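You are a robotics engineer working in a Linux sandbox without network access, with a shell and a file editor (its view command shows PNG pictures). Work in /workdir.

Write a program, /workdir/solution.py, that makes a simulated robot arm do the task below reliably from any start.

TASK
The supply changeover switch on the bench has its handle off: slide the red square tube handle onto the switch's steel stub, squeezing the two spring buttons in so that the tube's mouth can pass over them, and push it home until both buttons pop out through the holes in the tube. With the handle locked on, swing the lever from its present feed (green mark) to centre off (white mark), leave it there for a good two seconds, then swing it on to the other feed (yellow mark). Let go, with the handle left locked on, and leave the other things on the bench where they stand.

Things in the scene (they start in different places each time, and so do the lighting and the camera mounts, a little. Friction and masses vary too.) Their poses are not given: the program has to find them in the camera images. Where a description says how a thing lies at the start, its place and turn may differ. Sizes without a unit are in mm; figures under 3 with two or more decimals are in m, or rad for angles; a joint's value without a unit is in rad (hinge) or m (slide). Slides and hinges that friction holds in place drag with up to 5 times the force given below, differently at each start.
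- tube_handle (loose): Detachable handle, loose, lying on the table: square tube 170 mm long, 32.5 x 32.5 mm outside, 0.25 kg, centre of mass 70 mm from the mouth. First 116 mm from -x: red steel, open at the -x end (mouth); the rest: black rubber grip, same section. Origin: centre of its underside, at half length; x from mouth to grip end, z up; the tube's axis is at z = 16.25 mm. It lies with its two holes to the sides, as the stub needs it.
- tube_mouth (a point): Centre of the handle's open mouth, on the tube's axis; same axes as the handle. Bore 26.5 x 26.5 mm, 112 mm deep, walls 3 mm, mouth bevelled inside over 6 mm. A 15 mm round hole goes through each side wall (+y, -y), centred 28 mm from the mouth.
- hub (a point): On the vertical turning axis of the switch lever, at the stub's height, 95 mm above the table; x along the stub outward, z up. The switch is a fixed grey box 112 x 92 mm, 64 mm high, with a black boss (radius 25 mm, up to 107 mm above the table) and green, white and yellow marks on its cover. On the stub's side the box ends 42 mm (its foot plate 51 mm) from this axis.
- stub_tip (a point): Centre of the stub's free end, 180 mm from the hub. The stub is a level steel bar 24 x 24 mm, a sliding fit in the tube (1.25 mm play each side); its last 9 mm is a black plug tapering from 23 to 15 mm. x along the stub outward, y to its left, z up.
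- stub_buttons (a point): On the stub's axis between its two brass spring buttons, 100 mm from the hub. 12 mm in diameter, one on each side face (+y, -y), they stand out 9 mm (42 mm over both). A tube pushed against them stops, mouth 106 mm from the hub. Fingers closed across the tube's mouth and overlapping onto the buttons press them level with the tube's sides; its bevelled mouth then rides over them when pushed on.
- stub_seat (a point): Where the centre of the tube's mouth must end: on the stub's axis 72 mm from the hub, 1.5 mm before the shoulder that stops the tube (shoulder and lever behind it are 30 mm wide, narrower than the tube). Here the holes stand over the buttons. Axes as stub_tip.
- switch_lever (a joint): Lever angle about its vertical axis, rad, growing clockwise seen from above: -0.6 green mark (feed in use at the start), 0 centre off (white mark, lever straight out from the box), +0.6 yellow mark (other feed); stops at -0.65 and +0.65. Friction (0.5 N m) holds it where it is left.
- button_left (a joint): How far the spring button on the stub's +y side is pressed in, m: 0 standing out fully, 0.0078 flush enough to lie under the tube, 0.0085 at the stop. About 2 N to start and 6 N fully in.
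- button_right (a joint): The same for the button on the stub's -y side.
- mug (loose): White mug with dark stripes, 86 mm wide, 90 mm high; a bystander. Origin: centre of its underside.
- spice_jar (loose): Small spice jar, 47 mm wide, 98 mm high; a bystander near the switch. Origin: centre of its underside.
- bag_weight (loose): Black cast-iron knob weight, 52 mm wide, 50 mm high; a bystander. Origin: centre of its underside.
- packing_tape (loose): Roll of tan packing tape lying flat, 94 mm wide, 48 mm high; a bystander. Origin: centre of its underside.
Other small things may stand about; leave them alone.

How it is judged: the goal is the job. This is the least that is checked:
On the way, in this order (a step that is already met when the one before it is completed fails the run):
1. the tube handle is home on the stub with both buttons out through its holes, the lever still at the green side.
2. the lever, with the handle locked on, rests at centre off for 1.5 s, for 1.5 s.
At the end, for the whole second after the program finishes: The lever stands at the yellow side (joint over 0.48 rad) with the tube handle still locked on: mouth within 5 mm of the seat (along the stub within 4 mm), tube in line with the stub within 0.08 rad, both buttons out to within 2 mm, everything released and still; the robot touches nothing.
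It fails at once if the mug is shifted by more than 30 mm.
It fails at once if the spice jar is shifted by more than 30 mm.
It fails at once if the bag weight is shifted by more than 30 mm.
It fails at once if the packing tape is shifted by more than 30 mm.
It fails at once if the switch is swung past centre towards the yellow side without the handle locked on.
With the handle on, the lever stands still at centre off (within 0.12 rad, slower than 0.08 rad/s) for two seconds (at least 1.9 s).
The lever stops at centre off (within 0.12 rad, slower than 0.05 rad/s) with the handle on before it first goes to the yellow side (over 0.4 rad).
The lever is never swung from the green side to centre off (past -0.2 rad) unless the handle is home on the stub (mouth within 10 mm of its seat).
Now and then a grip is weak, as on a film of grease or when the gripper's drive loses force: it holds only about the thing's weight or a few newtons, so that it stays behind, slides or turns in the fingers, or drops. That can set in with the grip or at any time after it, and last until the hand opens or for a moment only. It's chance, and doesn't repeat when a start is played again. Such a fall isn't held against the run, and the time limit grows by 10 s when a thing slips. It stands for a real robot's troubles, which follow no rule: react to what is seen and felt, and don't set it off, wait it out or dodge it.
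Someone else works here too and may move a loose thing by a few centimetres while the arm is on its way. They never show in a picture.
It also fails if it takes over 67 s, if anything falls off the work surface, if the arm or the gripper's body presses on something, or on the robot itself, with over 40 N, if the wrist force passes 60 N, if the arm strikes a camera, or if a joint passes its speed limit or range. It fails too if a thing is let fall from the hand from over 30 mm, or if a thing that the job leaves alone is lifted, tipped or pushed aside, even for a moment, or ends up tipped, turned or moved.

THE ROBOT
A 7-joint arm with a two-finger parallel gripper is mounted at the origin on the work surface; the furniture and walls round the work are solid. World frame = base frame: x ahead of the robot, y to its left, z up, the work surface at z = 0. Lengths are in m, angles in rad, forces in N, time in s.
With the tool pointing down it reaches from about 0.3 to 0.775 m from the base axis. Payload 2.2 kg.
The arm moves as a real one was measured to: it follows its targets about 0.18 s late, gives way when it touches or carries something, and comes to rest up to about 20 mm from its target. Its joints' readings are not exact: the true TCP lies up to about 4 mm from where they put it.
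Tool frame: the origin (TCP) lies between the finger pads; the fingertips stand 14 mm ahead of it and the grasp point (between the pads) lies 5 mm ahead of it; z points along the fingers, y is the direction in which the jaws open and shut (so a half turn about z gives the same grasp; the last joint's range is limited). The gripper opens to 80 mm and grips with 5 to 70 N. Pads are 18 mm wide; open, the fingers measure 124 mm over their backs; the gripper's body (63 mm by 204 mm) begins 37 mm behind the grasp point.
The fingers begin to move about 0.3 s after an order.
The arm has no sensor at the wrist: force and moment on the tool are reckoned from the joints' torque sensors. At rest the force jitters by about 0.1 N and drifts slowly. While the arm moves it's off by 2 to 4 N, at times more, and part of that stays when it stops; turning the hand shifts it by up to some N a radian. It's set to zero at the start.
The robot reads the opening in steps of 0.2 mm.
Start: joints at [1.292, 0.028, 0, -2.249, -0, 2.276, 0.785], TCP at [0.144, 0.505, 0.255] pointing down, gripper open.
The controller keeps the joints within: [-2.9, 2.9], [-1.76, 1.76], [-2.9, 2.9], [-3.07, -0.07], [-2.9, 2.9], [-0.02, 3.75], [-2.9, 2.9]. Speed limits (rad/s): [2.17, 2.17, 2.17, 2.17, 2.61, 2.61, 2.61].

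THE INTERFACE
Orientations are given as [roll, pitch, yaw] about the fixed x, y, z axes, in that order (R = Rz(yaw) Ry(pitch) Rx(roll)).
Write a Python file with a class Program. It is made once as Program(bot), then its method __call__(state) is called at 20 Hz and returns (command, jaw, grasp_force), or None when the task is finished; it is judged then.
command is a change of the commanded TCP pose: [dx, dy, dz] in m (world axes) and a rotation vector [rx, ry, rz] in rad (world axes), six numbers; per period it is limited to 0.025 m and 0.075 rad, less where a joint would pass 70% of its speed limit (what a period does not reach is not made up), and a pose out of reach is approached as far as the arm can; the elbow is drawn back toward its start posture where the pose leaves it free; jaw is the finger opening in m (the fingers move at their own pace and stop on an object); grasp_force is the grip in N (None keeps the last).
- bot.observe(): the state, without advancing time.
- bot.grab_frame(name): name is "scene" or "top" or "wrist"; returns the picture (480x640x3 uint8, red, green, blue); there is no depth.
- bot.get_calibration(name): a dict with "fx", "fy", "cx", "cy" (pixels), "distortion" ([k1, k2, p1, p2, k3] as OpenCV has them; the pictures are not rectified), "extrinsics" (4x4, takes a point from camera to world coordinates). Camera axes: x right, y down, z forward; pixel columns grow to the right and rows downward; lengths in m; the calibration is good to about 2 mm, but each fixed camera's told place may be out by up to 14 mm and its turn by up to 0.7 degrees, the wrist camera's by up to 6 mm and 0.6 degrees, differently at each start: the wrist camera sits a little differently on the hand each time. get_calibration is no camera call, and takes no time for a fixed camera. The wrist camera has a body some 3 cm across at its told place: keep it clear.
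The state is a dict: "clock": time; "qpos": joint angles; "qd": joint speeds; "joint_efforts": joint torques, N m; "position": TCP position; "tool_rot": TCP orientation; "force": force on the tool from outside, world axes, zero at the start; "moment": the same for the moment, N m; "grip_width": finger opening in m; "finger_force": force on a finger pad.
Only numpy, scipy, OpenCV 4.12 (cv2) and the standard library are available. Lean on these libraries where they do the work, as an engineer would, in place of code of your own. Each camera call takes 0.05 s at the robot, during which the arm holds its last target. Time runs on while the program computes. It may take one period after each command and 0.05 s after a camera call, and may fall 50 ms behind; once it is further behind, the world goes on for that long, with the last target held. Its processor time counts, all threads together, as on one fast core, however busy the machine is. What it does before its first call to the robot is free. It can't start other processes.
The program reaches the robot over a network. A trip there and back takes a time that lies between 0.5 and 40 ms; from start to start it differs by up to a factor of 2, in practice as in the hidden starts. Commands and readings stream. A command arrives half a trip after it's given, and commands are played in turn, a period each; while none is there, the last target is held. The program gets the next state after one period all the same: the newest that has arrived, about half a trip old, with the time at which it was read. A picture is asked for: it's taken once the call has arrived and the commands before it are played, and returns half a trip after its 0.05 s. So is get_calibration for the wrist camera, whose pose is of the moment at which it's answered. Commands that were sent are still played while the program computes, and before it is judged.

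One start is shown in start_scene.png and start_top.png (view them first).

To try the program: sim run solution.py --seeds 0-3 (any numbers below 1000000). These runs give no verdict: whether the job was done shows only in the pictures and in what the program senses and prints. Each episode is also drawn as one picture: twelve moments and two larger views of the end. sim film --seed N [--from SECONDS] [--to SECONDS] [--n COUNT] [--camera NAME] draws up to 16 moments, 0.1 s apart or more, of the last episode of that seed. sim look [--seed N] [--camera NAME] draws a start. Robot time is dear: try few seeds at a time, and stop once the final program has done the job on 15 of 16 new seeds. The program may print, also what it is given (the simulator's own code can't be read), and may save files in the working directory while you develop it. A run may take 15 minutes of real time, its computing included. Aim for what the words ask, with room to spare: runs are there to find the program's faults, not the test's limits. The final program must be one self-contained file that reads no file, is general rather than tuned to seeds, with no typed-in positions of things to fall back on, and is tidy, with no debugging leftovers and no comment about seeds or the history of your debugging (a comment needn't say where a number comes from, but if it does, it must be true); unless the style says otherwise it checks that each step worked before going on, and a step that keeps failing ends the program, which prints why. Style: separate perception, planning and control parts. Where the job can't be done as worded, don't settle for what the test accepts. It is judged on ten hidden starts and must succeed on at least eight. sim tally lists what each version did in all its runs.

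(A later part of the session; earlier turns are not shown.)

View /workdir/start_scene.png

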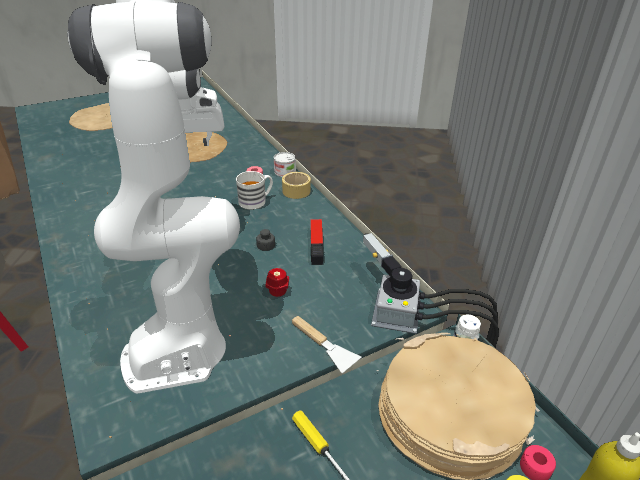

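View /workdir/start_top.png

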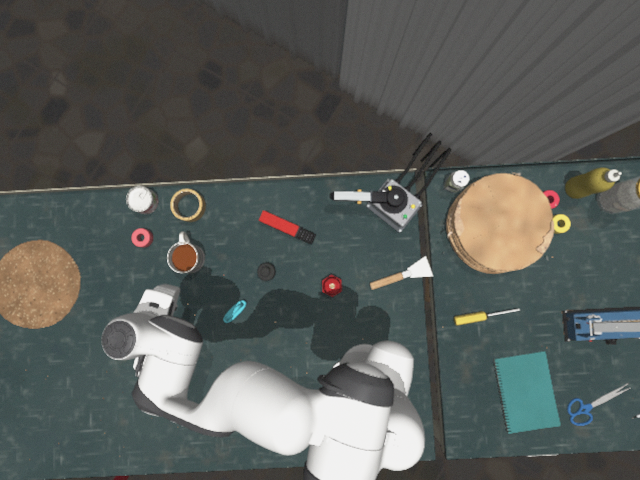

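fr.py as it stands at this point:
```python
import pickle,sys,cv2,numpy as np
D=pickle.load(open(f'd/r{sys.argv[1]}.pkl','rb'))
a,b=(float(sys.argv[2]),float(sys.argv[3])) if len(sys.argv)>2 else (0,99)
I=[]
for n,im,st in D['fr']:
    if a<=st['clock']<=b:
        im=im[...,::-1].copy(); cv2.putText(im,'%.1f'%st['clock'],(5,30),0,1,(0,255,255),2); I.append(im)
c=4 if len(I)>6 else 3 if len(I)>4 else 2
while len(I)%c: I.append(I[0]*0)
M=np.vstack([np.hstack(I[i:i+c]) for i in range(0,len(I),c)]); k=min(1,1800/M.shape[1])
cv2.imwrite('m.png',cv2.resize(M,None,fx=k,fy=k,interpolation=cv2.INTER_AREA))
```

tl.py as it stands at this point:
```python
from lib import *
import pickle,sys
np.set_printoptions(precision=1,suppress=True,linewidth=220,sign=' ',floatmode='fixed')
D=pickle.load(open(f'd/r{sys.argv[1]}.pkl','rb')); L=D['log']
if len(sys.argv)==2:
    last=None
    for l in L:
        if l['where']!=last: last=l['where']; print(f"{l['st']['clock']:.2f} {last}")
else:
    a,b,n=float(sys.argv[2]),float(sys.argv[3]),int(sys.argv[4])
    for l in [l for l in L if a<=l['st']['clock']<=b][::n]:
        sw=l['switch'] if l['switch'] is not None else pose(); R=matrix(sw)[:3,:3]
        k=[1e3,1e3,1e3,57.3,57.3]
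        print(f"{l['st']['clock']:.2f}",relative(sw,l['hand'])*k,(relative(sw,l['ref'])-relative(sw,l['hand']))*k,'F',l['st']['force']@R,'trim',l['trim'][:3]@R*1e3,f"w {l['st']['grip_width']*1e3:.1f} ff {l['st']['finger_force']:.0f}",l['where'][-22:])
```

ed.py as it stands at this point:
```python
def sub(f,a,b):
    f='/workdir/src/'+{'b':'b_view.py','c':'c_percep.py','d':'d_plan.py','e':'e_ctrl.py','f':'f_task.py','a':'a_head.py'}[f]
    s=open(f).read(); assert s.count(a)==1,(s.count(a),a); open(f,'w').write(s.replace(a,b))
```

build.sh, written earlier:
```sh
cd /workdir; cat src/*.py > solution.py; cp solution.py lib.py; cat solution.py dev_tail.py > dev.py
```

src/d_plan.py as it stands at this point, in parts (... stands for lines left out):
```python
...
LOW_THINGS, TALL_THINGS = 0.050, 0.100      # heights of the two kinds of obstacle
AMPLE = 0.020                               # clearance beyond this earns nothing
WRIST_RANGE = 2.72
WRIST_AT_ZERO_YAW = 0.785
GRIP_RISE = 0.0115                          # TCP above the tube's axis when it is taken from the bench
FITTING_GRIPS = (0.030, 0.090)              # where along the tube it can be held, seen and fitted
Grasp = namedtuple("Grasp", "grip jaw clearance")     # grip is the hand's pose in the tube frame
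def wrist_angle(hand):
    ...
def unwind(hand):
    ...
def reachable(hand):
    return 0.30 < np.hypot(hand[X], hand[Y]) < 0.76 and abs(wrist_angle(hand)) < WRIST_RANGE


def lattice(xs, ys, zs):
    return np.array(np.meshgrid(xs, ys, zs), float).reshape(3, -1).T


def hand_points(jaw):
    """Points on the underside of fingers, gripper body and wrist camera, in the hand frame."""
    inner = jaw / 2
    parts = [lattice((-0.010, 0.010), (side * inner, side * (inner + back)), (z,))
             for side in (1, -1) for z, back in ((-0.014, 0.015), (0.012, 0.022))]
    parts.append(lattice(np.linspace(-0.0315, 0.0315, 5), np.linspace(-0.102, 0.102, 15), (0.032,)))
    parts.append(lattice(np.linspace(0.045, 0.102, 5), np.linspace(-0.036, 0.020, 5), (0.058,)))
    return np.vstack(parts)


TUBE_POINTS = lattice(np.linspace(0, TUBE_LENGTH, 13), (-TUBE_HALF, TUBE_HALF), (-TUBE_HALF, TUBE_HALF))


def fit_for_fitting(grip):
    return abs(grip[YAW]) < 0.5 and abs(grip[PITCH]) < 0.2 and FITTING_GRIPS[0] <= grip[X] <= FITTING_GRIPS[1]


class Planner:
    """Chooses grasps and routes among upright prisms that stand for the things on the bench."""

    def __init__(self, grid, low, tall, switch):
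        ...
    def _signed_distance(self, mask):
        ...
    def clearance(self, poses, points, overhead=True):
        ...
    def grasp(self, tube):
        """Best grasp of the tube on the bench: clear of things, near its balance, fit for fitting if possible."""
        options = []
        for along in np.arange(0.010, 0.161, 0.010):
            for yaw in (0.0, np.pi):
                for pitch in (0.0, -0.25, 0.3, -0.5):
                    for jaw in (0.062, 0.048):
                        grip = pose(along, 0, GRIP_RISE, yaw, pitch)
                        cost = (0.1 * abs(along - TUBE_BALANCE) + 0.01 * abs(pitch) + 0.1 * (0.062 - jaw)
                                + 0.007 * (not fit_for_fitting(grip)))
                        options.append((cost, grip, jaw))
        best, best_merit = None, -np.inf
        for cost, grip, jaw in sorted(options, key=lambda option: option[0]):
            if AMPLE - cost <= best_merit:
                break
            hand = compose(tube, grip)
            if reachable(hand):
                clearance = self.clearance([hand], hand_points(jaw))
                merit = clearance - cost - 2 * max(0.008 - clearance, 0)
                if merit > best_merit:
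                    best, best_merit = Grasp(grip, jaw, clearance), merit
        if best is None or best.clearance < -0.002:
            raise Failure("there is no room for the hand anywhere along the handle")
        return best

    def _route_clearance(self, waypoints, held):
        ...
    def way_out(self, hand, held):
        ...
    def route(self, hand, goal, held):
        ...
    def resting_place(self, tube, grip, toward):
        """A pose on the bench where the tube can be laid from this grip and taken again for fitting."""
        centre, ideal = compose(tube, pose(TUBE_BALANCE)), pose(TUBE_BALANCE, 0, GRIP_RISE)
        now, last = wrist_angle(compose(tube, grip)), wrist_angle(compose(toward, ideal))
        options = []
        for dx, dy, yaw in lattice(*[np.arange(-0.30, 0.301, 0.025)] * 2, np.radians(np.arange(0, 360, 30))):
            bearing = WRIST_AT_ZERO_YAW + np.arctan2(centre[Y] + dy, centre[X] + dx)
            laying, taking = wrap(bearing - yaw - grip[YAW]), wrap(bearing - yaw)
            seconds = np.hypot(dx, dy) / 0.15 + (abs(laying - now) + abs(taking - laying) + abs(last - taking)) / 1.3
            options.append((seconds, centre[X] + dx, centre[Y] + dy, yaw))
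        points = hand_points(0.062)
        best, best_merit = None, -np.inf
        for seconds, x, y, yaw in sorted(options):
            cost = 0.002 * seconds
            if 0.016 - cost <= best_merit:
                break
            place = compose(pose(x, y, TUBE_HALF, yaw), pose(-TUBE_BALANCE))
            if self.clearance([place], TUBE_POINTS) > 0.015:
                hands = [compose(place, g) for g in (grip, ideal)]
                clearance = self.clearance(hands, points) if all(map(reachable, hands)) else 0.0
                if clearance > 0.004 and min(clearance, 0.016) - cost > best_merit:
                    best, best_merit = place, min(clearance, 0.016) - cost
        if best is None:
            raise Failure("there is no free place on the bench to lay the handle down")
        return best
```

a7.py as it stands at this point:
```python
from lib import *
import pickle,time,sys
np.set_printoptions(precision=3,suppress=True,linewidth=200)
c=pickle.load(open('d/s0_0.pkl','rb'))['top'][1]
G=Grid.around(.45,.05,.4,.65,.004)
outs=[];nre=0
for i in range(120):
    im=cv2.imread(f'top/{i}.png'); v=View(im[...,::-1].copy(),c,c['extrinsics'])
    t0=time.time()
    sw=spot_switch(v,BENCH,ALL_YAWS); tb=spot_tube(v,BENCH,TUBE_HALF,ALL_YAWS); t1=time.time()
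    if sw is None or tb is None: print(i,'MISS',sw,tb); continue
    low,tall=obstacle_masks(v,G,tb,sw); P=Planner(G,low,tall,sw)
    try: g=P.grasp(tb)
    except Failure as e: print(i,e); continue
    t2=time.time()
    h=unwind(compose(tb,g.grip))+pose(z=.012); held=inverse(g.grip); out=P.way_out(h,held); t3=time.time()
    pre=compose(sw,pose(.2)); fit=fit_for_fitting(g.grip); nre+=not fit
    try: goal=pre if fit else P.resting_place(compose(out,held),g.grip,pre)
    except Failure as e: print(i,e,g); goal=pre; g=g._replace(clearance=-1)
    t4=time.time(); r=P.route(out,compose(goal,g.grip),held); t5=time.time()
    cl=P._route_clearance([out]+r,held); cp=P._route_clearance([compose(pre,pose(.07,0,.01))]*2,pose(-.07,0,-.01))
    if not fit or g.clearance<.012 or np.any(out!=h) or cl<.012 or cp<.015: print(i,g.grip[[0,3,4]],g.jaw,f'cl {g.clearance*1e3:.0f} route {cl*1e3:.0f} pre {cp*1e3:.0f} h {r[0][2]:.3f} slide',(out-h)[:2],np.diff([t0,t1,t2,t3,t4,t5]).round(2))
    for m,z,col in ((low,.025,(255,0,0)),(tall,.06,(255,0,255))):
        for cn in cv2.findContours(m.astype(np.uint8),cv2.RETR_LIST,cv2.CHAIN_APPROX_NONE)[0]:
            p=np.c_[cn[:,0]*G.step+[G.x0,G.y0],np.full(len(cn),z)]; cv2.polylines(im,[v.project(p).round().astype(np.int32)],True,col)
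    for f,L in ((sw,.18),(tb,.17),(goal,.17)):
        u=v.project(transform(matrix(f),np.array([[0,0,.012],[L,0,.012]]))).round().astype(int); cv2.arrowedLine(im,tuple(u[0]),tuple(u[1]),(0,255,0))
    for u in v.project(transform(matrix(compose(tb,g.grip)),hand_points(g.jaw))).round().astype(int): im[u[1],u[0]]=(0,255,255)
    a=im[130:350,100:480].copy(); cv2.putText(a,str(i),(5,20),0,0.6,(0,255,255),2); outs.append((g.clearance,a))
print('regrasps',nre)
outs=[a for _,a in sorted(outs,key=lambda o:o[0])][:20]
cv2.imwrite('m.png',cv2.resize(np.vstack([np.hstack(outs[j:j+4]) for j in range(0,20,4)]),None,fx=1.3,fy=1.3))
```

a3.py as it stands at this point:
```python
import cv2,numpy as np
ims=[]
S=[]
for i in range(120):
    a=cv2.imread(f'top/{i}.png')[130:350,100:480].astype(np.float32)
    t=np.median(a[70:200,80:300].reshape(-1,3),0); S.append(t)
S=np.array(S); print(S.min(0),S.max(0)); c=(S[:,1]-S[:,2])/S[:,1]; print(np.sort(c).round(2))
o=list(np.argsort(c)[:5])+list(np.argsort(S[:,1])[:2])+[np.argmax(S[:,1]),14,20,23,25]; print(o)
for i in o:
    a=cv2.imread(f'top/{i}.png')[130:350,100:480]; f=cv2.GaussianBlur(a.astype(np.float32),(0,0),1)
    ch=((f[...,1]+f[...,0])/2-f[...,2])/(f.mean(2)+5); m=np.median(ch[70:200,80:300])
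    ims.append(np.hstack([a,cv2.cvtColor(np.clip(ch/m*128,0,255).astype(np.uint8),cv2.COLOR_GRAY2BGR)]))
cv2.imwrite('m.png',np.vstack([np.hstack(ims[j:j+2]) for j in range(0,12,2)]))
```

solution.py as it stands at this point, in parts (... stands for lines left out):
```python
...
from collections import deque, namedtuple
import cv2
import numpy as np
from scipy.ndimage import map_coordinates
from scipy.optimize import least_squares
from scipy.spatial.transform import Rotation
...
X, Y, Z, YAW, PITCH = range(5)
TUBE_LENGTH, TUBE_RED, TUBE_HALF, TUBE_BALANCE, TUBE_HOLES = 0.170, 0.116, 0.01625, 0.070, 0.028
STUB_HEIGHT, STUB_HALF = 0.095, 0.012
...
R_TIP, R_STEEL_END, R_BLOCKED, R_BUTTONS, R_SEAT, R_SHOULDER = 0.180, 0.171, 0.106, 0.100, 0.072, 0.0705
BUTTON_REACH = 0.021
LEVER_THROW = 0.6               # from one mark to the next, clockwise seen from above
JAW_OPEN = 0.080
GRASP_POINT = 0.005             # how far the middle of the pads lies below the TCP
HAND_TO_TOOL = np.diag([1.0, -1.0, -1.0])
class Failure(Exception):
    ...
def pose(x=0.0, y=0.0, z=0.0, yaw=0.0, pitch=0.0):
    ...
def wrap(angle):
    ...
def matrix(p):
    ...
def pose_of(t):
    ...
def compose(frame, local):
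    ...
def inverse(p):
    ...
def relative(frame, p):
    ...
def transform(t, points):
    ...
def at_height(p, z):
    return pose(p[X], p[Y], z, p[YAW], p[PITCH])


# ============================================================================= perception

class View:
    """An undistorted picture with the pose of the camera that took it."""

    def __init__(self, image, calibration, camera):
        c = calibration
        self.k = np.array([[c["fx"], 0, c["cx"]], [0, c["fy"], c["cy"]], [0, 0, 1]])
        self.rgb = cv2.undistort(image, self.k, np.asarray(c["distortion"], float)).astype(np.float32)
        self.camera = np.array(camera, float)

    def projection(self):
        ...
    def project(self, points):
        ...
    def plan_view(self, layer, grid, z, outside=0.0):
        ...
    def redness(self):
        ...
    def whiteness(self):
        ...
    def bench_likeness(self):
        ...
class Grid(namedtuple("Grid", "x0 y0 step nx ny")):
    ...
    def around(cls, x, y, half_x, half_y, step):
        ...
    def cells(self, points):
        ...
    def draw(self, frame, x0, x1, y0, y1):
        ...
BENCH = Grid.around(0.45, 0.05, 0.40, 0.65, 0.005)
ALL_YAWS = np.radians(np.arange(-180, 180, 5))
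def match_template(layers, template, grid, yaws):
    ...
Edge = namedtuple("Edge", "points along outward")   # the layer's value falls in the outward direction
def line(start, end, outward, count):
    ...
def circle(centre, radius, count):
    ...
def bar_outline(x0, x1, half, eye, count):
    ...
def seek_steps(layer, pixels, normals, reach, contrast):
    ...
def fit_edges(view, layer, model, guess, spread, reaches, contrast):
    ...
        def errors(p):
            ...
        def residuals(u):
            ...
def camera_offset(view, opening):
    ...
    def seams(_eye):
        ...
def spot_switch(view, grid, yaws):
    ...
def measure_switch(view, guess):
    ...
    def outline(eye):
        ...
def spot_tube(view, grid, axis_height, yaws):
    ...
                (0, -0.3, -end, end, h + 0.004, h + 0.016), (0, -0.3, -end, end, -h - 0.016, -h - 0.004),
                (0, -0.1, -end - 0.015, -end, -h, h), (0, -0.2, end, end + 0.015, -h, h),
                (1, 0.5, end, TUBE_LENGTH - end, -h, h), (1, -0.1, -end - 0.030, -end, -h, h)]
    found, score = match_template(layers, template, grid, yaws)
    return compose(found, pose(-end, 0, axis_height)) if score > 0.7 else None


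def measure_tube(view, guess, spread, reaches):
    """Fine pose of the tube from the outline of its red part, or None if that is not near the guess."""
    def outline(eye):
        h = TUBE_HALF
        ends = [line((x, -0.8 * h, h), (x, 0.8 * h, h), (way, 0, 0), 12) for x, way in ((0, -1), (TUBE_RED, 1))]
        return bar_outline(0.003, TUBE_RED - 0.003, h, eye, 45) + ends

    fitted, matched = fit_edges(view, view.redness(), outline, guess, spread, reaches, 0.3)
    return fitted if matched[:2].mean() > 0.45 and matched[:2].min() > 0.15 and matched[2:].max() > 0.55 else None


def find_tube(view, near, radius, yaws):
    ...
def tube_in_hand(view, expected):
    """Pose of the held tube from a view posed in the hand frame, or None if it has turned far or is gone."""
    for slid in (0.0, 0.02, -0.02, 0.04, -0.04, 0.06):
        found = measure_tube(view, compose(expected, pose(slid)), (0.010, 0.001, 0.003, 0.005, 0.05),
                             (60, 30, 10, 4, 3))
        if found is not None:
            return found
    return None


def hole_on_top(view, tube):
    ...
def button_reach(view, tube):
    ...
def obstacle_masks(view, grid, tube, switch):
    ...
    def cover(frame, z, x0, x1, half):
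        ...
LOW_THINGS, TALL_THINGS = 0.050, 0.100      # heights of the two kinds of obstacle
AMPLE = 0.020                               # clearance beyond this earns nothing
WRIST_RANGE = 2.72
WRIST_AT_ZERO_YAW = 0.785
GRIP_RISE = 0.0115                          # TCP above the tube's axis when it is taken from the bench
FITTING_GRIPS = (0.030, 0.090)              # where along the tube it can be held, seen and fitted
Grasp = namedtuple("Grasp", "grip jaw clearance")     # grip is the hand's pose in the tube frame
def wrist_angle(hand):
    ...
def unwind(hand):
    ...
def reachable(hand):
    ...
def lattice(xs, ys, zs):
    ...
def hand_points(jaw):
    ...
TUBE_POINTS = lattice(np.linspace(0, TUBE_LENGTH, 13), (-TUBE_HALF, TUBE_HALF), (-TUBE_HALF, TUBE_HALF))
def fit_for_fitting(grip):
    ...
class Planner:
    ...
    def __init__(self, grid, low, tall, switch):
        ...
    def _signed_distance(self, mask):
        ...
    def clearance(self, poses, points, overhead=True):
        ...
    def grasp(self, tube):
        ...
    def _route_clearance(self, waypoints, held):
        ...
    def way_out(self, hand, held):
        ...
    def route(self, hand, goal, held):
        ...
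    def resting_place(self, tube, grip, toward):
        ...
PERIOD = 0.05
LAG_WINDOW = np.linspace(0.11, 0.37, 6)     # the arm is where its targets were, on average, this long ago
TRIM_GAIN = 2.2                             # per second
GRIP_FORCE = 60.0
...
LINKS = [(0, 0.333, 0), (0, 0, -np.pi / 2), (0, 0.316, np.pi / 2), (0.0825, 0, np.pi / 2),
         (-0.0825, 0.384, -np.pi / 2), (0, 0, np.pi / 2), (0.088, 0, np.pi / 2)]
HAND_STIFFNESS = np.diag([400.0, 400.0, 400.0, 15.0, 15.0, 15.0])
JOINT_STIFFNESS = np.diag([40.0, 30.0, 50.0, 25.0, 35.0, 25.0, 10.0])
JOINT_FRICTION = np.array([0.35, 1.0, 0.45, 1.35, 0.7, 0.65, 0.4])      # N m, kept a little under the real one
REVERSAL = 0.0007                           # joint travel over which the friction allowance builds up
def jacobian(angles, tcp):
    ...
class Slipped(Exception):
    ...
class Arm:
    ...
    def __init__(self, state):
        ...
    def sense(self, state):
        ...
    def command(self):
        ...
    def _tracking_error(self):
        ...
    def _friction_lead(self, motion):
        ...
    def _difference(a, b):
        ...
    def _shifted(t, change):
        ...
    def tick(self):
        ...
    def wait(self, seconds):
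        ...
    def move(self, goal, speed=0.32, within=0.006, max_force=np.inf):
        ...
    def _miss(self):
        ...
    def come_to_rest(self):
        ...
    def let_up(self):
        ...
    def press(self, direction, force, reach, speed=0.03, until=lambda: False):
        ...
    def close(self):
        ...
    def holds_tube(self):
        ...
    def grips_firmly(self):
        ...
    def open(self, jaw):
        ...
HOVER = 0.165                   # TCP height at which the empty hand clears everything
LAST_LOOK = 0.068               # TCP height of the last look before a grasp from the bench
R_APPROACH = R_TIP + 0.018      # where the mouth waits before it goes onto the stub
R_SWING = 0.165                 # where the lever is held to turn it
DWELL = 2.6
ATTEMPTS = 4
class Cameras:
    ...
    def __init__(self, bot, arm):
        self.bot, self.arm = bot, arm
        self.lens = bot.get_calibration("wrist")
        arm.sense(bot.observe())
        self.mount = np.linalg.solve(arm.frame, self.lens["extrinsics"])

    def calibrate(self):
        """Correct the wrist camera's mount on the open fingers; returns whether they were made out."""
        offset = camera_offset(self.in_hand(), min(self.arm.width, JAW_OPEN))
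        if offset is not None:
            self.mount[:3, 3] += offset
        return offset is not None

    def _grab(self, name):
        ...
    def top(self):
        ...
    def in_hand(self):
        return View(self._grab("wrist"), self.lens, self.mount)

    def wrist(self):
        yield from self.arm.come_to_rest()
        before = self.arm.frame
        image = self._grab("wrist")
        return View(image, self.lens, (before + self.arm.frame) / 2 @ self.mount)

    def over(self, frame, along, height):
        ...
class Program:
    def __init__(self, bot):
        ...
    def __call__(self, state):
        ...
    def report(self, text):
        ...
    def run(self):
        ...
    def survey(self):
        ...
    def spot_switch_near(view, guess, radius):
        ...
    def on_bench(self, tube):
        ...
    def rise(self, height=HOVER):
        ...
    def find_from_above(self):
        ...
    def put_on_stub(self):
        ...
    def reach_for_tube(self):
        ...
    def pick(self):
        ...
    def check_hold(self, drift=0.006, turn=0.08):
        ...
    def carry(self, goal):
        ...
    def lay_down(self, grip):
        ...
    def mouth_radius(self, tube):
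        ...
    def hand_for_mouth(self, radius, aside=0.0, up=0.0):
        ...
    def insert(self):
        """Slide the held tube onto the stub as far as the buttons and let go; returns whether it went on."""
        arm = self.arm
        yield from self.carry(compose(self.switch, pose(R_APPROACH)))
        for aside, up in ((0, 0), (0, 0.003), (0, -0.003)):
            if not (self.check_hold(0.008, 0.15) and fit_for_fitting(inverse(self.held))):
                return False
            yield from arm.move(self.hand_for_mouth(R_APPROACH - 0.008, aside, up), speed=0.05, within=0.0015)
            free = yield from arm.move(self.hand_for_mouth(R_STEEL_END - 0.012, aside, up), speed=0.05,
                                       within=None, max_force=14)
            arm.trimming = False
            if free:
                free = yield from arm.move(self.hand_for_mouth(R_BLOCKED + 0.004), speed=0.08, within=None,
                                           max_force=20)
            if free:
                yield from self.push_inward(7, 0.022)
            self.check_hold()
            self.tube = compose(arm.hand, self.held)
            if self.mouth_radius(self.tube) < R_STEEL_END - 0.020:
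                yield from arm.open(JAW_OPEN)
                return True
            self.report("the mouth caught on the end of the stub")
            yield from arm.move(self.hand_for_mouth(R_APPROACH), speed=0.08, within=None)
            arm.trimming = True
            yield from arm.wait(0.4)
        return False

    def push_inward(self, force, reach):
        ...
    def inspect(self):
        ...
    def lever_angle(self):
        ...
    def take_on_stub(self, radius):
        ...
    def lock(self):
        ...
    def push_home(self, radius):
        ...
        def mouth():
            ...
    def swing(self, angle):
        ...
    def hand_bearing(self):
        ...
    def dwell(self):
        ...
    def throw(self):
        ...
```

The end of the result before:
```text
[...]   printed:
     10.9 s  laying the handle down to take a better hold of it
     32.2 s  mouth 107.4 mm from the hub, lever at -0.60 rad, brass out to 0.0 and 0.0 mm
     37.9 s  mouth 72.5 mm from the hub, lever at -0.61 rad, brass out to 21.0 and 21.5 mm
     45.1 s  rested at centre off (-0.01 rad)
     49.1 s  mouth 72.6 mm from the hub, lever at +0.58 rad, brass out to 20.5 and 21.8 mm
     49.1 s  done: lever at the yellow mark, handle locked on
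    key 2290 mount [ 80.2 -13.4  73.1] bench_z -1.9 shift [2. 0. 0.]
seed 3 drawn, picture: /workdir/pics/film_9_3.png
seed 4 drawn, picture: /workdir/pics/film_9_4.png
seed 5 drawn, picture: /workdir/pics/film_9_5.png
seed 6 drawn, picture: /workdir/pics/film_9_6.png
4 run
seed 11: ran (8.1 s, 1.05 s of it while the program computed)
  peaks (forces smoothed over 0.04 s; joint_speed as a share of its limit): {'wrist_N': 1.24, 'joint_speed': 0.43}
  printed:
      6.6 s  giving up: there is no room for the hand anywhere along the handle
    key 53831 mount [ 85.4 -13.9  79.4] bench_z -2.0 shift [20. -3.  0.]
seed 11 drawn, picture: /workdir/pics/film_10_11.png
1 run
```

```bash
cd /workdir; cat > st.py <<'E'
from lib import *
import pickle,sys,glob
np.set_printoptions(precision=1,suppress=True,linewidth=220,sign=' ',floatmode='fixed')
k=np.array([1e3,1e3,1e3,57.3,57.3])
for f in sys.argv[1:] or glob.glob('d/r*.pkl'):
    D=pickle.load(open(f,'rb'));L=D['log'];H=[];last=None
    for l in L:
        if l['held'] is not None and (last is None or np.any(l['held']!=last)): last=l['held'];H.append(inverse(last)*k)
    ins=[(relative(l['switch'],compose(l['hand'],l['held']))*k,l['st']['force']) for l in L if l['where'].endswith('insert/move')]
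    a=np.array([i[0] for i in ins]) if ins else np.zeros((1,5))
    print(f,'entry',a[(a[:,0]>181)&(a[:,0]<187)].mean(0),'on',a[(a[:,0]>120)&(a[:,0]<150)].mean(0))
    for h in H: print('    grip',h)
E
python3 st.py 2>/dev/null; python3 fr.py 53831
```

View /workdir/m.png

```text
d/r99811.pkl entry [184.4   0.9  -0.6  -0.1  -0.1] on [133.9   1.6  -0.2  -0.0  -0.1]
    grip [70.0  0.0 11.5  0.0 -0.0]
    grip [68.9 -0.2 10.3 -0.2  0.1]
    grip [68.9 -0.2 10.4 -0.2  0.2]
    grip [68.9 -0.2 10.3 -0.2  0.1]
d/r2290.pkl entry [184.9   1.1  -0.3  -0.2  -0.2] on [135.3   2.1  -0.3  -0.3  -0.2]
    grip [ 70.0  -0.0  11.5 180.0  -0.0]
    grip [  69.4    0.2   10.9 -179.9   -0.6]
    grip [80.0  0.0 11.5  0.0 -0.0]
    grip [79.6 -0.1 10.8 -0.2 -0.5]
    grip [79.8 -0.1 10.8 -0.2 -0.6]
    grip [77.9 -0.1 11.2 -0.1 -0.2]
d/r98815.pkl entry [183.5   0.5  -1.6   0.0  -0.1] on [136.4   1.9  -0.0  -0.0  -0.1]
    grip [70.0  0.0 11.5  0.0 -0.0]
    grip [68.1 -0.1 10.5  0.0 -0.0]
    grip [68.2 -0.1 10.5  0.0 -0.1]
    grip [68.2 -0.1 10.4 -0.0 -0.1]
d/r53831.pkl entry [ nan  nan  nan  nan  nan] on [ nan  nan  nan  nan  nan]
d/r65760.pkl entry [184.2   1.0  -0.9  -0.4  -0.1] on [134.4   2.9   0.0  -0.0   0.0]
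    grip [30.0  0.0 11.5  0.0 -0.0]
    grip [28.4  0.0 15.2 -0.1  3.9]
    grip [28.4  0.0 15.2 -0.1  3.9]
    grip [70.0  0.0 11.5  0.0 -0.0]
    grip [69.4 -0.2 10.6 -0.2 -0.2]
    grip [69.4 -0.2 10.6 -0.1 -0.1]
    grip [69.3 -0.2 10.5 -0.1  0.0]
```

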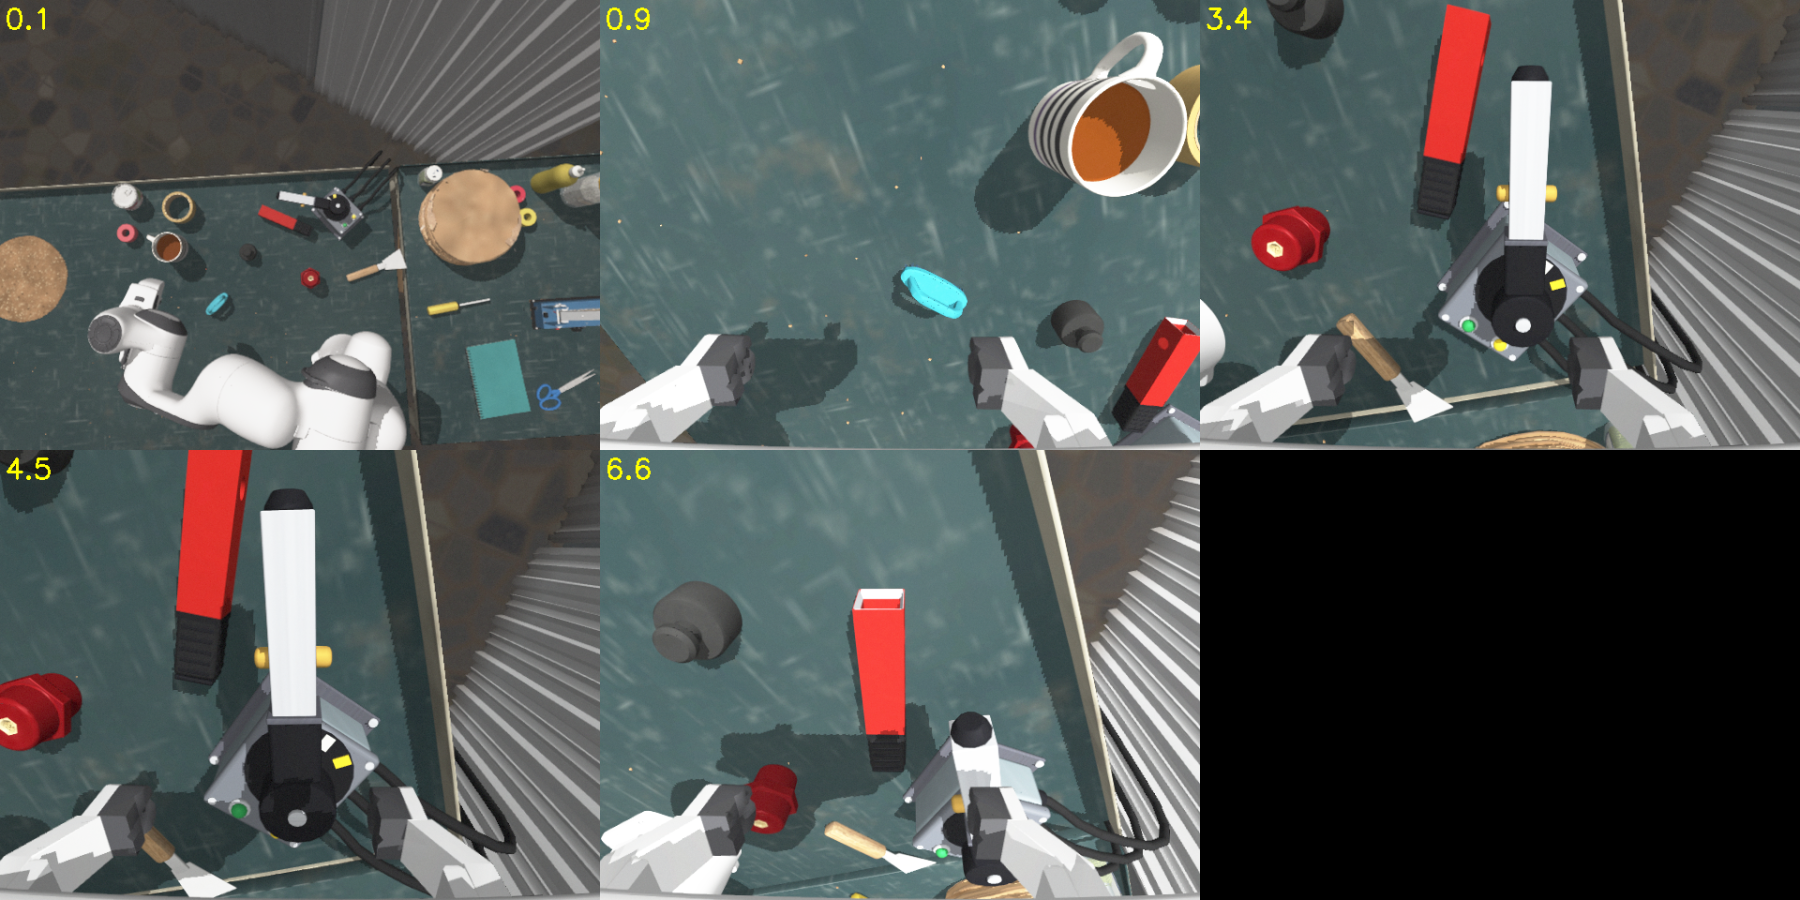

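```bash
cd /workdir; python3 tl.py 65760 8.5 15 3 | cut -c1-170;  python3 fr.py 65760 6 16
```

View /workdir/m.png

```text
8.53 [289.3  88.9 -27.1  90.9   0.0] [-1.2  2.8  2.2 -0.0 -0.0] F [-5.1  0.0  1.4] trim [ 0.8 -3.7  4.5] w 62.0 ff 0 ube/wrist/come_to_rest
8.78 [289.0  90.3 -24.4  90.8   0.3] [-0.8  1.5 -2.7 -0.0 -0.3] F [-5.1 -0.3  0.4] trim [ 0.4 -3.2  4.5] w 62.0 ff 0 ck/reach_for_tube/move
8.93 [288.7  90.7 -24.0  90.8   0.3] [-0.2  1.4 -9.7  0.0 -0.3] F [-5.4 -0.2  0.3] trim [ 0.2 -2.8  4.2] w 62.0 ff 0 ck/reach_for_tube/move
9.08 [288.4  91.2 -26.2  90.8   0.1] [  0.6   1.3 -17.4   0.0  -0.1] F [-4.7 -0.7  1.7] trim [ 0.1 -2.6  3.9] w 62.0 ff 0 ck/reach_for_tube/move
9.23 [288.6  92.0 -32.4  90.9  -0.1] [  0.9   1.1 -22.0   0.0   0.1] F [-4.9 -0.9  3.2] trim [ 0.1 -2.5  3.7] w 62.0 ff 0 ck/reach_for_tube/move
9.38 [289.2  93.0 -42.7  91.0  -0.2] [  0.7   0.5 -19.2  -0.0   0.2] F [-5.4 -0.3  3.9] trim [ 0.1 -2.6  3.6] w 62.0 ff 0 ck/reach_for_tube/move
9.53 [289.3  93.7 -54.1  91.0  -0.2] [  0.6  -0.1 -11.6  -0.0   0.2] F [-6.4 -0.3  2.9] trim [ 0.1 -2.8  3.6] w 62.0 ff 0 ck/reach_for_tube/move
9.68 [289.5  93.8 -62.7  91.0  -0.2] [ 0.6 -0.1 -4.4 -0.0  0.2] F [-5.4 -0.6  2.7] trim [ 0.2 -3.0  3.6] w 62.0 ff 0 ck/reach_for_tube/move
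9.83 [289.8  93.3 -66.9  91.0  -0.1] [ 0.2  0.4 -0.4 -0.0  0.1] F [-5.0 -0.6  2.7] trim [ 0.2 -3.0  3.7] w 62.0 ff 0 n_stub/pick/close/wait
9.98 [290.2  92.9 -67.7  91.0  -0.0] [-0.1  0.8  0.4  0.0  0.0] F [-5.4 -0.6  2.3] trim [ 0.2 -3.0  3.7] w 62.0 ff 0 n_stub/pick/close/wait
10.13 [290.4  92.6 -67.5  90.9   0.1] [-0.4  1.1  0.2  0.0 -0.1] F [-5.4 -0.7  1.9] trim [ 0.2 -3.0  3.7] w 62.0 ff 0 n_stub/pick/close/wait
10.28 [290.4  92.6 -67.5  90.9   0.1] [-0.4  1.1  0.2  0.0 -0.1] F [-5.5 -0.8  1.8] trim [ 0.2 -3.0  3.7] w 55.2 ff 0 n_stub/pick/close/wait
10.43 [290.4  92.6 -67.5  90.9   0.1] [-0.4  1.1  0.2  0.0 -0.1] F [-5.4 -0.8  1.8] trim [ 0.2 -3.0  3.7] w 40.4 ff 0 n_stub/pick/close/wait
10.58 [290.5  92.6 -67.5  90.9   0.1] [-0.4  1.1  0.2  0.0 -0.1] F [-5.4 -0.8  1.4] trim [ 0.2 -3.0  3.7] w 32.0 ff 61 n_stub/pick/close/wait
10.73 [290.5  92.6 -67.5  90.9   0.1] [-0.4  1.1  1.5  0.0 -0.1] F [-5.4 -0.8  1.4] trim [ 0.1 -2.7  3.7] w 32.0 ff 61 put_on_stub/pick/move
10.88 [290.5  92.6 -67.4  90.9   0.1] [-0.4  1.1  7.7  0.0 -0.1] F [-5.4 -0.9  0.4] trim [ 0.0 -2.3  3.8] w 32.0 ff 61 put_on_stub/pick/move
11.03 [290.3  92.7 -66.4  90.9   0.1] [-0.3  1.0 12.3  0.0 -0.1] F [-5.4 -1.0 -1.3] trim [-0.1 -2.0  4.1] w 32.0 ff 60 put_on_stub/pick/move
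11.18 [290.0  93.1 -62.3  90.9   0.1] [ 0.1  0.6 10.7  0.0 -0.1] F [-5.2 -1.4 -3.6] trim [-0.1 -1.8  4.3] w 32.0 ff 60 put_on_stub/pick/move
11.33 [289.8  93.2 -53.3  90.9   0.1] [ 0.3  0.5  2.9  0.0 -0.1] F [-5.5 -2.0 -3.8] trim [-0.0 -1.6  4.5] w 32.0 ff 60 stub/insert/carry/move
11.57 [289.4  93.7 -51.5  90.9   0.1] [ 0.7  0.0 13.5  0.0 -0.1] F [-4.6 -1.6 -3.9] trim [ 0.1 -1.6  4.7] w 32.0 ff 60 stub/insert/carry/move
11.72 [289.1  94.0 -50.0  90.9   0.0] [ 1.0 -0.3 37.9  0.0 -0.0] F [-4.6 -1.0 -4.4] trim [ 0.4 -1.6  4.8] w 32.0 ff 60 stub/insert/carry/move
11.88 [289.7  93.1 -39.3  90.9  -0.2] [  0.4   0.6  55.0   0.0   0.2] F [-6.2  0.7 -4.9] trim [ 0.6 -1.6  4.9] w 32.0 ff 60 stub/insert/carry/move
12.03 [291.6  90.7 -13.9  90.9  -0.2] [-1.5  3.0 48.4  0.1  0.2] F [-5.0 -0.6 -3.4] trim [ 0.4 -0.9  4.9] w 32.0 ff 60 stub/insert/carry/move
12.18 [292.9  89.7  16.9  90.8  -0.1] [-2.8  4.0 27.2  0.2  0.1] F [-5.6 -0.6 -3.8] trim [-0.5  0.4  4.9] w 32.0 ff 60 stub/insert/carry/move
12.32 [ 291.9   91.6   38.7   90.6    0.2] [-1.8  2.1  8.2  0.3 -0.2] F [-6.3  0.6 -2.9] trim [-1.3  1.4  4.9] w 32.0 ff 60 stub/insert/carry/move
12.47 [ 289.7   94.7   47.5   90.6    0.3] [-0.2 -1.8 -0.4 -0.5 -0.2] F [-5.2 -0.5 -3.6] trim [-1.4  1.4  4.7] w 32.0 ff 60 stub/insert/carry/move
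12.62 [ 288.1   96.6   47.9   90.6    0.1] [-1.8 -8.4 -0.8 -5.0  0.1] F [-5.6 -0.1 -2.4] trim [-0.9  0.5  4.2] w 32.0 ff 60 stub/insert/carry/move
12.78 [287.9  96.1  46.4  89.2  -0.2] [ -6.9 -15.7   0.7 -11.2   0.7] F [-5.3  1.5 -1.5] trim [-0.2 -0.5  4.3] w 32.0 ff 60 stub/insert/carry/move
12.93 [286.0  91.1  44.9  84.4  -0.1] [-11.8 -20.7   2.2 -16.1   1.1] F [-4.3  1.6 -1.8] trim [ 0.3 -1.1  4.8] w 32.0 ff 60 stub/insert/carry/move
13.07 [ 280.1   81.8   44.2   76.6    0.3] [-13.4 -22.5   2.9 -19.1   1.1] F [-4.0  1.5 -2.5] trim [ 0.6 -1.5  5.7] w 32.0 ff 60 stub/insert/carry/move
13.22 [ 272.6   70.3   44.8   66.8    0.7] [-13.6 -22.3   2.3 -20.2   1.2] F [-4.5  1.4 -2.6] trim [ 1.0 -1.8  6.6] w 32.0 ff 60 stub/insert/carry/move
13.38 [ 265.7   58.3   46.2   56.2    1.2] [-14.3 -21.5   0.9 -20.5   1.1] F [-3.9  1.3 -3.9] trim [ 1.2 -1.9  7.0] w 32.0 ff 60 stub/insert/carry/move
13.53 [ 258.9   46.9   47.5   45.4    1.7] [-15.2 -21.3  -0.4 -20.6   1.1] F [-2.9  2.2 -4.3] trim [ 1.1 -1.8  7.0] w 32.0 ff 60 stub/insert/carry/move
13.68 [ 251.6   35.8   48.0   34.5    2.2] [-15.4 -21.3  -0.9 -20.4   1.0] F [-2.6  1.7 -2.4] trim [ 0.8 -1.7  6.8] w 32.0 ff 60 stub/insert/carry/move
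13.82 [ 243.8   24.9   47.9   23.6    2.7] [-13.0 -18.2  -0.8 -17.2   0.8] F [-0.0  0.4 -3.6] trim [ 0.6 -1.6  6.5] w 32.0 ff 60 stub/insert/carry/move
13.97 [ 236.0   14.2   47.5   13.6    3.3] [ -8.1 -11.9  -0.5 -11.5   0.5] F [-1.2  1.2 -0.2] trim [ 0.6 -1.6  6.3] w 32.0 ff 60 stub/insert/carry/move
14.12 [ 230.7    6.2   47.0    6.7    3.8] [-4.1 -5.8  0.1 -6.4  0.1] F [-0.8  0.9 -1.3] trim [ 0.6 -1.6  6.2] w 32.0 ff 60 stub/insert/carry/move
14.28 [ 229.0    2.2   46.4    2.8    4.1] [-2.6 -2.1  0.6 -2.8 -0.2] F [-0.1  0.0 -2.1] trim [ 0.4 -1.6  6.4] w 32.0 ff 60 stub/insert/carry/move
14.43 [ 228.6    0.5   46.1    1.1    4.2] [ -2.2  -0.5 -15.4  -1.2  -0.3] F [ 0.2  0.7 -2.7] trim [-0.2 -1.5  6.7] w 32.0 ff 60 stub/insert/carry/move
14.57 [226.7  -0.6  44.5   0.5   3.8] [ -0.4   0.6 -28.3  -0.6   0.0] F [ 0.5  0.4 -1.4] trim [-0.5 -1.4  6.7] w 32.0 ff 60 stub/insert/carry/move
14.72 [ 224.3    1.2   31.5    0.1    3.4] [  2.0  -1.1 -16.3  -0.1   0.4] F [-1.4  0.2 -0.7] trim [-0.1 -1.5  6.7] w 32.0 ff 60 stub/insert/carry/move
```

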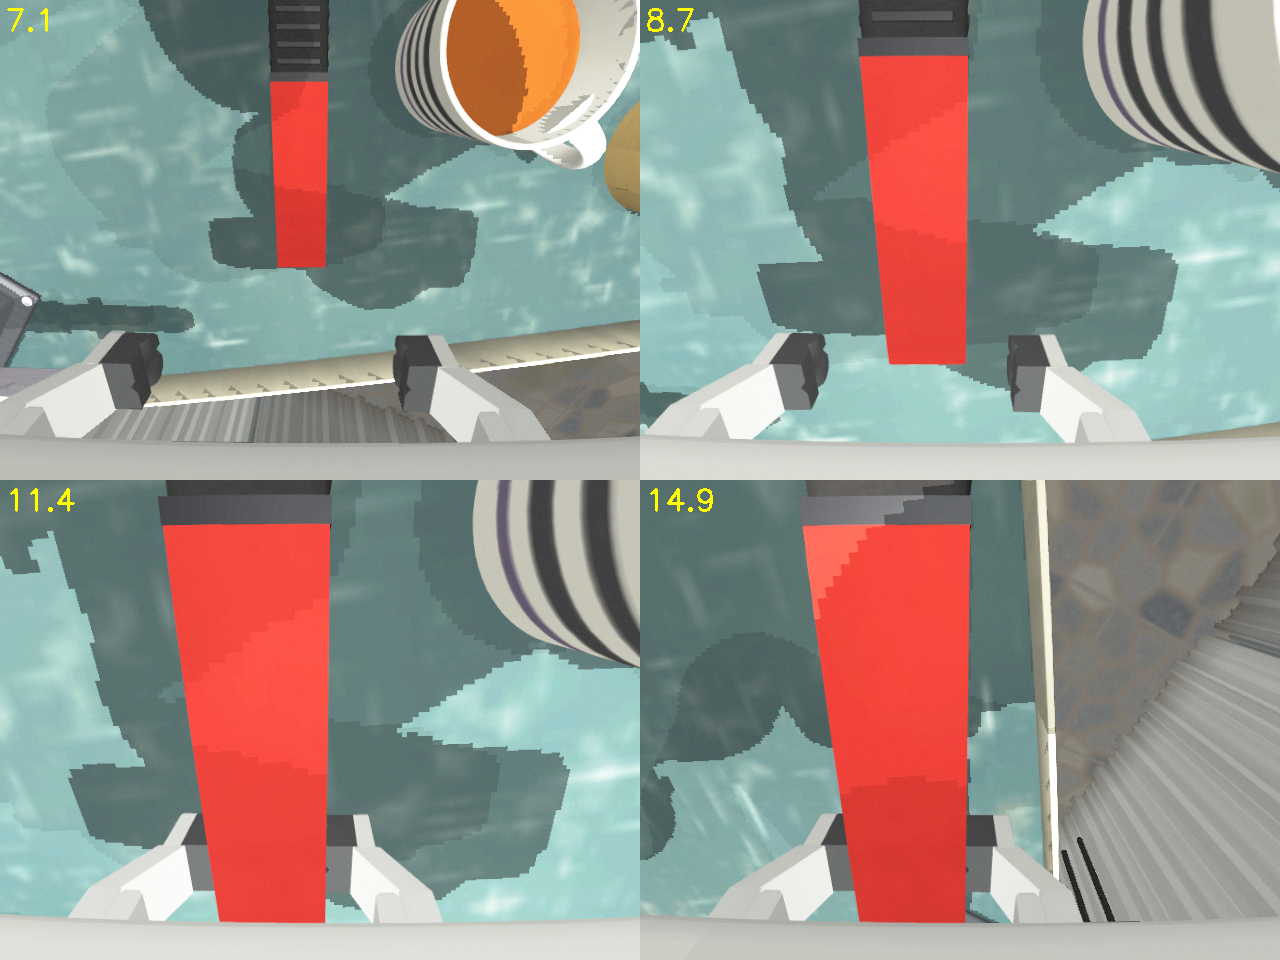

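```bash
cd /workdir; cat > a8.py <<'E'
from lib import *
import pickle
np.set_printoptions(precision=2,suppress=True,linewidth=220)
D=pickle.load(open('d/r65760.pkl','rb'));k=np.array([1e3,1e3,1e3,57.3,57.3])
im=[f[1] for f in D['fr'] if 11<f[2]['clock']<12][0]
for rows in (480,420):
  v=View(im,D['lens'],D['mount']);v.rgb=v.rgb[:rows]
  def outline(eye):
        h = TUBE_HALF
        ends = [line((x, -0.8 * h, h), (x, 0.8 * h, h), (way, 0, 0), 12) for x, way in ((0, -1), (TUBE_RED, 1))]
        return bar_outline(0.003, TUBE_RED - 0.003, h, eye, 45) + ends
  for re in [(60,),(60,30),(60,30,10),(60,30,10,4,3)]:
    p,m=fit_edges(v,v.redness(),outline,pose(-.03,0,-.0115),(0.010, 0.001, 0.003, 0.005, 0.05),re,.3);print(rows,re,inverse(p)*k,m)
E
python3 a8.py
```

```text
480 (60,) [28.32 -0.85 14.58  0.82  3.89] [0.33 0.38 0.25 0.83]
480 (60, 30) [28.32 -0.83 14.53  0.8   3.83] [0.33 0.4  0.   0.83]
480 (60, 30, 10) [28.37 -0.13 14.98  0.11  4.04] [0.2 1.  1.  1. ]
480 (60, 30, 10, 4, 3) [28.36  0.04 15.21 -0.06  3.86] [0.16 1.   1.   1.  ]
420 (60,) [28.43 -0.08 10.14  0.05 -0.55] [1. 1. 0. 1.]
420 (60, 30) [28.44 -0.09 10.09  0.05 -0.64] [1. 1. 0. 1.]
420 (60, 30, 10) [28.43 -0.09 10.08  0.05 -0.66] [1. 1. 0. 1.]
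420 (60, 30, 10, 4, 3) [28.44 -0.09 10.08  0.05 -0.66] [1. 1. 0. 1.]
```

```bash
cd /workdir; python3 - <<'E'
from ed import sub
sub('b','''    def __init__(self, image, calibration, camera):''','''    def __init__(self, image, calibration, camera, rows=None):''')
sub('b','''np.asarray(c["distortion"], float)).astype(np.float32)''','''np.asarray(c["distortion"], float))[:rows].astype(np.float32)''')
sub('b','"""An undistorted picture with the pose of the camera that took it."""','"""An undistorted picture, cut to its upper rows if need be, with the pose of the camera that took it."""')
sub('c','def measure_tube(view, guess, spread, reaches):','def measure_tube(view, guess, spread, reaches, least=0.25):')
sub('c','''    """Fine pose of the tube from the outline of its red part, or None if that is not near the guess."""''','''    """Fine pose of the tube from the outline of its red part, or None if that is not near the guess.

    least is the share of each long side that must show.
    """''')
sub('c','matched[:2].min() > 0.15','matched[:2].min() > least')
sub('c','(60, 30, 10, 4, 3))','(60, 30, 10, 4, 3), least=0.7)')
sub('f','''        self.mount = np.linalg.solve(arm.frame, self.lens["extrinsics"])
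''','''        self.mount = np.linalg.solve(arm.frame, self.lens["extrinsics"])
        self.rows = None
''')
sub('f','''        offset = camera_offset(self.in_hand(), min(self.arm.width, JAW_OPEN))
        if offset is not None:
            self.mount[:3, 3] += offset
''','''        view = self.in_hand()
        offset = camera_offset(view, min(self.arm.width, JAW_OPEN))
        if offset is not None:
            self.mount[:3, 3] += offset
            # The gripper's body hides the picture from here down.
            self.rows = int(view.project(np.array([[0.022, 0.0, 0.035]]) - offset)[0, 1]) - 8
''')
sub('f','self.lens, self.mount)','self.lens, self.mount, self.rows)')
sub('f','/ 2 @ self.mount)','/ 2 @ self.mount, self.rows)')
sub('f','''            if not (self.check_hold(0.008, 0.15) and fit_for_fitting(inverse(self.held))):''','''            if not (self.check_hold(0.008, 0.15) and fit_for_fitting(inverse(self.held), slack=0.010)):''')
sub('d','''def fit_for_fitting(grip):
    return abs(grip[YAW]) < 0.5 and abs(grip[PITCH]) < 0.2 and FITTING_GRIPS[0] <= grip[X] <= FITTING_GRIPS[1]
''','''def fit_for_fitting(grip, slack=0.001):
    """Whether the tube can be put onto the stub from this grip."""
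    return (abs(grip[YAW]) < 0.5 and abs(grip[PITCH]) < 0.2
            and FITTING_GRIPS[0] - slack < grip[X] < FITTING_GRIPS[1] + slack)


def grasp_options():
    """Every (cost, grip, jaw) whose gripper body and camera stay off the tube and the bench, cheapest first."""
    options = []
    for along in np.r_[0.005, np.arange(0.010, 0.161, 0.010), 0.165]:
        for yaw in (0.0, np.pi):
            for pitch in (0.0, -0.25, 0.25, -0.5, 0.5):
                grip = pose(along, 0, GRIP_RISE + 0.002 * abs(pitch), yaw, pitch)
                x, _, z = transform(matrix(grip), BODY_POINTS).T
                if np.all(z > np.where((x > -0.015) & (x < TUBE_LENGTH + 0.015), TUBE_HALF + 0.006, 0.0)):
                    cost = (0.1 * abs(along - TUBE_BALANCE) + 0.012 * abs(pitch) + 0.007 * (not fit_for_fitting(grip))
                            + 0.006 * (abs(along - TUBE_LENGTH / 2) > 0.078))
                    options += [(cost, grip, 0.062), (cost + 0.0015, grip, 0.048)]
    return sorted(options, key=lambda option: option[0])


GRASP_OPTIONS = grasp_options()
''')
s=open('/workdir/src/d_plan.py').read()
a=s.index('def hand_points');b=s.index('TUBE_POINTS = ')
s=s[:a]+'''# The gripper's body (underside and flanks) and the wrist camera, in the hand frame.
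BODY_POINTS = np.vstack([
    lattice(np.linspace(-0.0315, 0.0315, 5), np.linspace(-0.102, 0.102, 15), (0.032,)),
    lattice((-0.0315, 0.0315), np.linspace(-0.102, 0.102, 15), (0.052, 0.072, 0.092, 0.112)),
    lattice(np.linspace(0.045, 0.102, 5), np.linspace(-0.036, 0.020, 5), (0.058,)),
    lattice((0.102,), np.linspace(-0.036, 0.020, 5), (0.078, 0.098))])


def hand_points(jaw):
    """Points on the fingers, the gripper's body and the wrist camera, in the hand frame."""
    fingers = [lattice((-0.010, 0.010), (side * jaw / 2, side * (jaw / 2 + back)), (z,))
               for side in (1, -1) for z, back in ((-0.014, 0.015), (0.012, 0.022))]
    return np.vstack(fingers + [BODY_POINTS])


'''+s[b:]
a=s.index('        options = []\n        for along in np.arange');b=s.index('        best, best_merit = None, -np.inf\n        for cost')
s=s[:a]+s[b:]
s=s.replace("in sorted(options, key=lambda option: option[0]):\n            if AMPLE","in GRASP_OPTIONS:\n            if AMPLE")
open('/workdir/src/d_plan.py','w').write(s)
E
sh build.sh; cat > a9.py <<'E'
from lib import *
import pickle,time,os
np.set_printoptions(precision=3,suppress=True,linewidth=200)
c=pickle.load(open('d/s0_0.pkl','rb'))['top'][1]
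G=Grid.around(.45,.05,.4,.65,.004); rng=np.random.default_rng(0)
C=pickle.load(open('d/cache.pkl','rb')) if os.path.exists('d/cache.pkl') else {}
R=[]
for i in range(120):
    v=View(cv2.imread(f'top/{i}.png')[...,::-1].copy(),c,c['extrinsics'])
    if i not in C:
        sw=Program.spot_switch_near(v,spot_switch(v,BENCH,ALL_YAWS),.012); C[i]=sw,spot_tube(v,BENCH,TUBE_HALF,ALL_YAWS)
    sw,tb=C[i]; P=Planner(G,*obstacle_masks(v,G,tb,sw),sw)
    for j in range(4):
        a=rng.uniform(0,6.28); t=tb+(j>0)*pose(.025*np.cos(a),.025*np.sin(a),0,rng.normal()*.15)
        if j and P.clearance([t],TUBE_POINTS,False)<.005: continue
        try: g=P.grasp(t); R.append((j,g.clearance,not fit_for_fitting(g.grip)))
        except Failure as e: print(i,j,e); R.append((j,-1,1)); continue
        if g.clearance<.008: print(i,j,g)
pickle.dump(C,open('d/cache.pkl','wb'));R=np.array(R);print(len(R),R[:,2].mean(),(R[:,1]<.008).mean())
E
python3 a9.py
```

```text
11 0 Grasp(grip=array([0.01 , 0.   , 0.013, 3.142, 0.5  ]), jaw=0.062, clearance=np.float64(0.002104485407471657))
11 3 Grasp(grip=array([0.005, 0.   , 0.012, 3.142, 0.25 ]), jaw=0.062, clearance=np.float64(0.002923945556446317))
21 0 Grasp(grip=array([0.04 , 0.   , 0.011, 0.   , 0.   ]), jaw=0.062, clearance=np.float64(0.006521056406199932))
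56 3 Grasp(grip=array([0.03 , 0.   , 0.011, 0.   , 0.   ]), jaw=0.048, clearance=np.float64(0.006633583456277847))
86 0 Grasp(grip=array([0.13 , 0.   , 0.011, 0.   , 0.   ]), jaw=0.062, clearance=np.float64(0.002492339350283146))
86 2 Grasp(grip=array([0.15 , 0.   , 0.011, 0.   , 0.   ]), jaw=0.062, clearance=np.float64(0.0001221458805957809))
86 3 Grasp(grip=array([ 0.01 ,  0.   ,  0.012,  0.   , -0.25 ]), jaw=0.062, clearance=np.float64(0.0020041761454194784))
92 2 Grasp(grip=array([0.07 , 0.   , 0.011, 3.142, 0.   ]), jaw=0.048, clearance=np.float64(0.005409847944974899))
92 3 there is no room for the hand anywhere along the handle
110 2 Grasp(grip=array([ 0.16 ,  0.   ,  0.012,  3.142, -0.25 ]), jaw=0.062, clearance=np.float64(-0.0019031555774838005))
117 0 Grasp(grip=array([0.15 , 0.   , 0.011, 0.   , 0.   ]), jaw=0.062, clearance=np.float64(0.006565566174685955))
117 3 Grasp(grip=array([0.13 , 0.   , 0.011, 0.   , 0.   ]), jaw=0.062, clearance=np.float64(0.006080545950680971))
451 0.3170731707317073 0.026607538802660754
```

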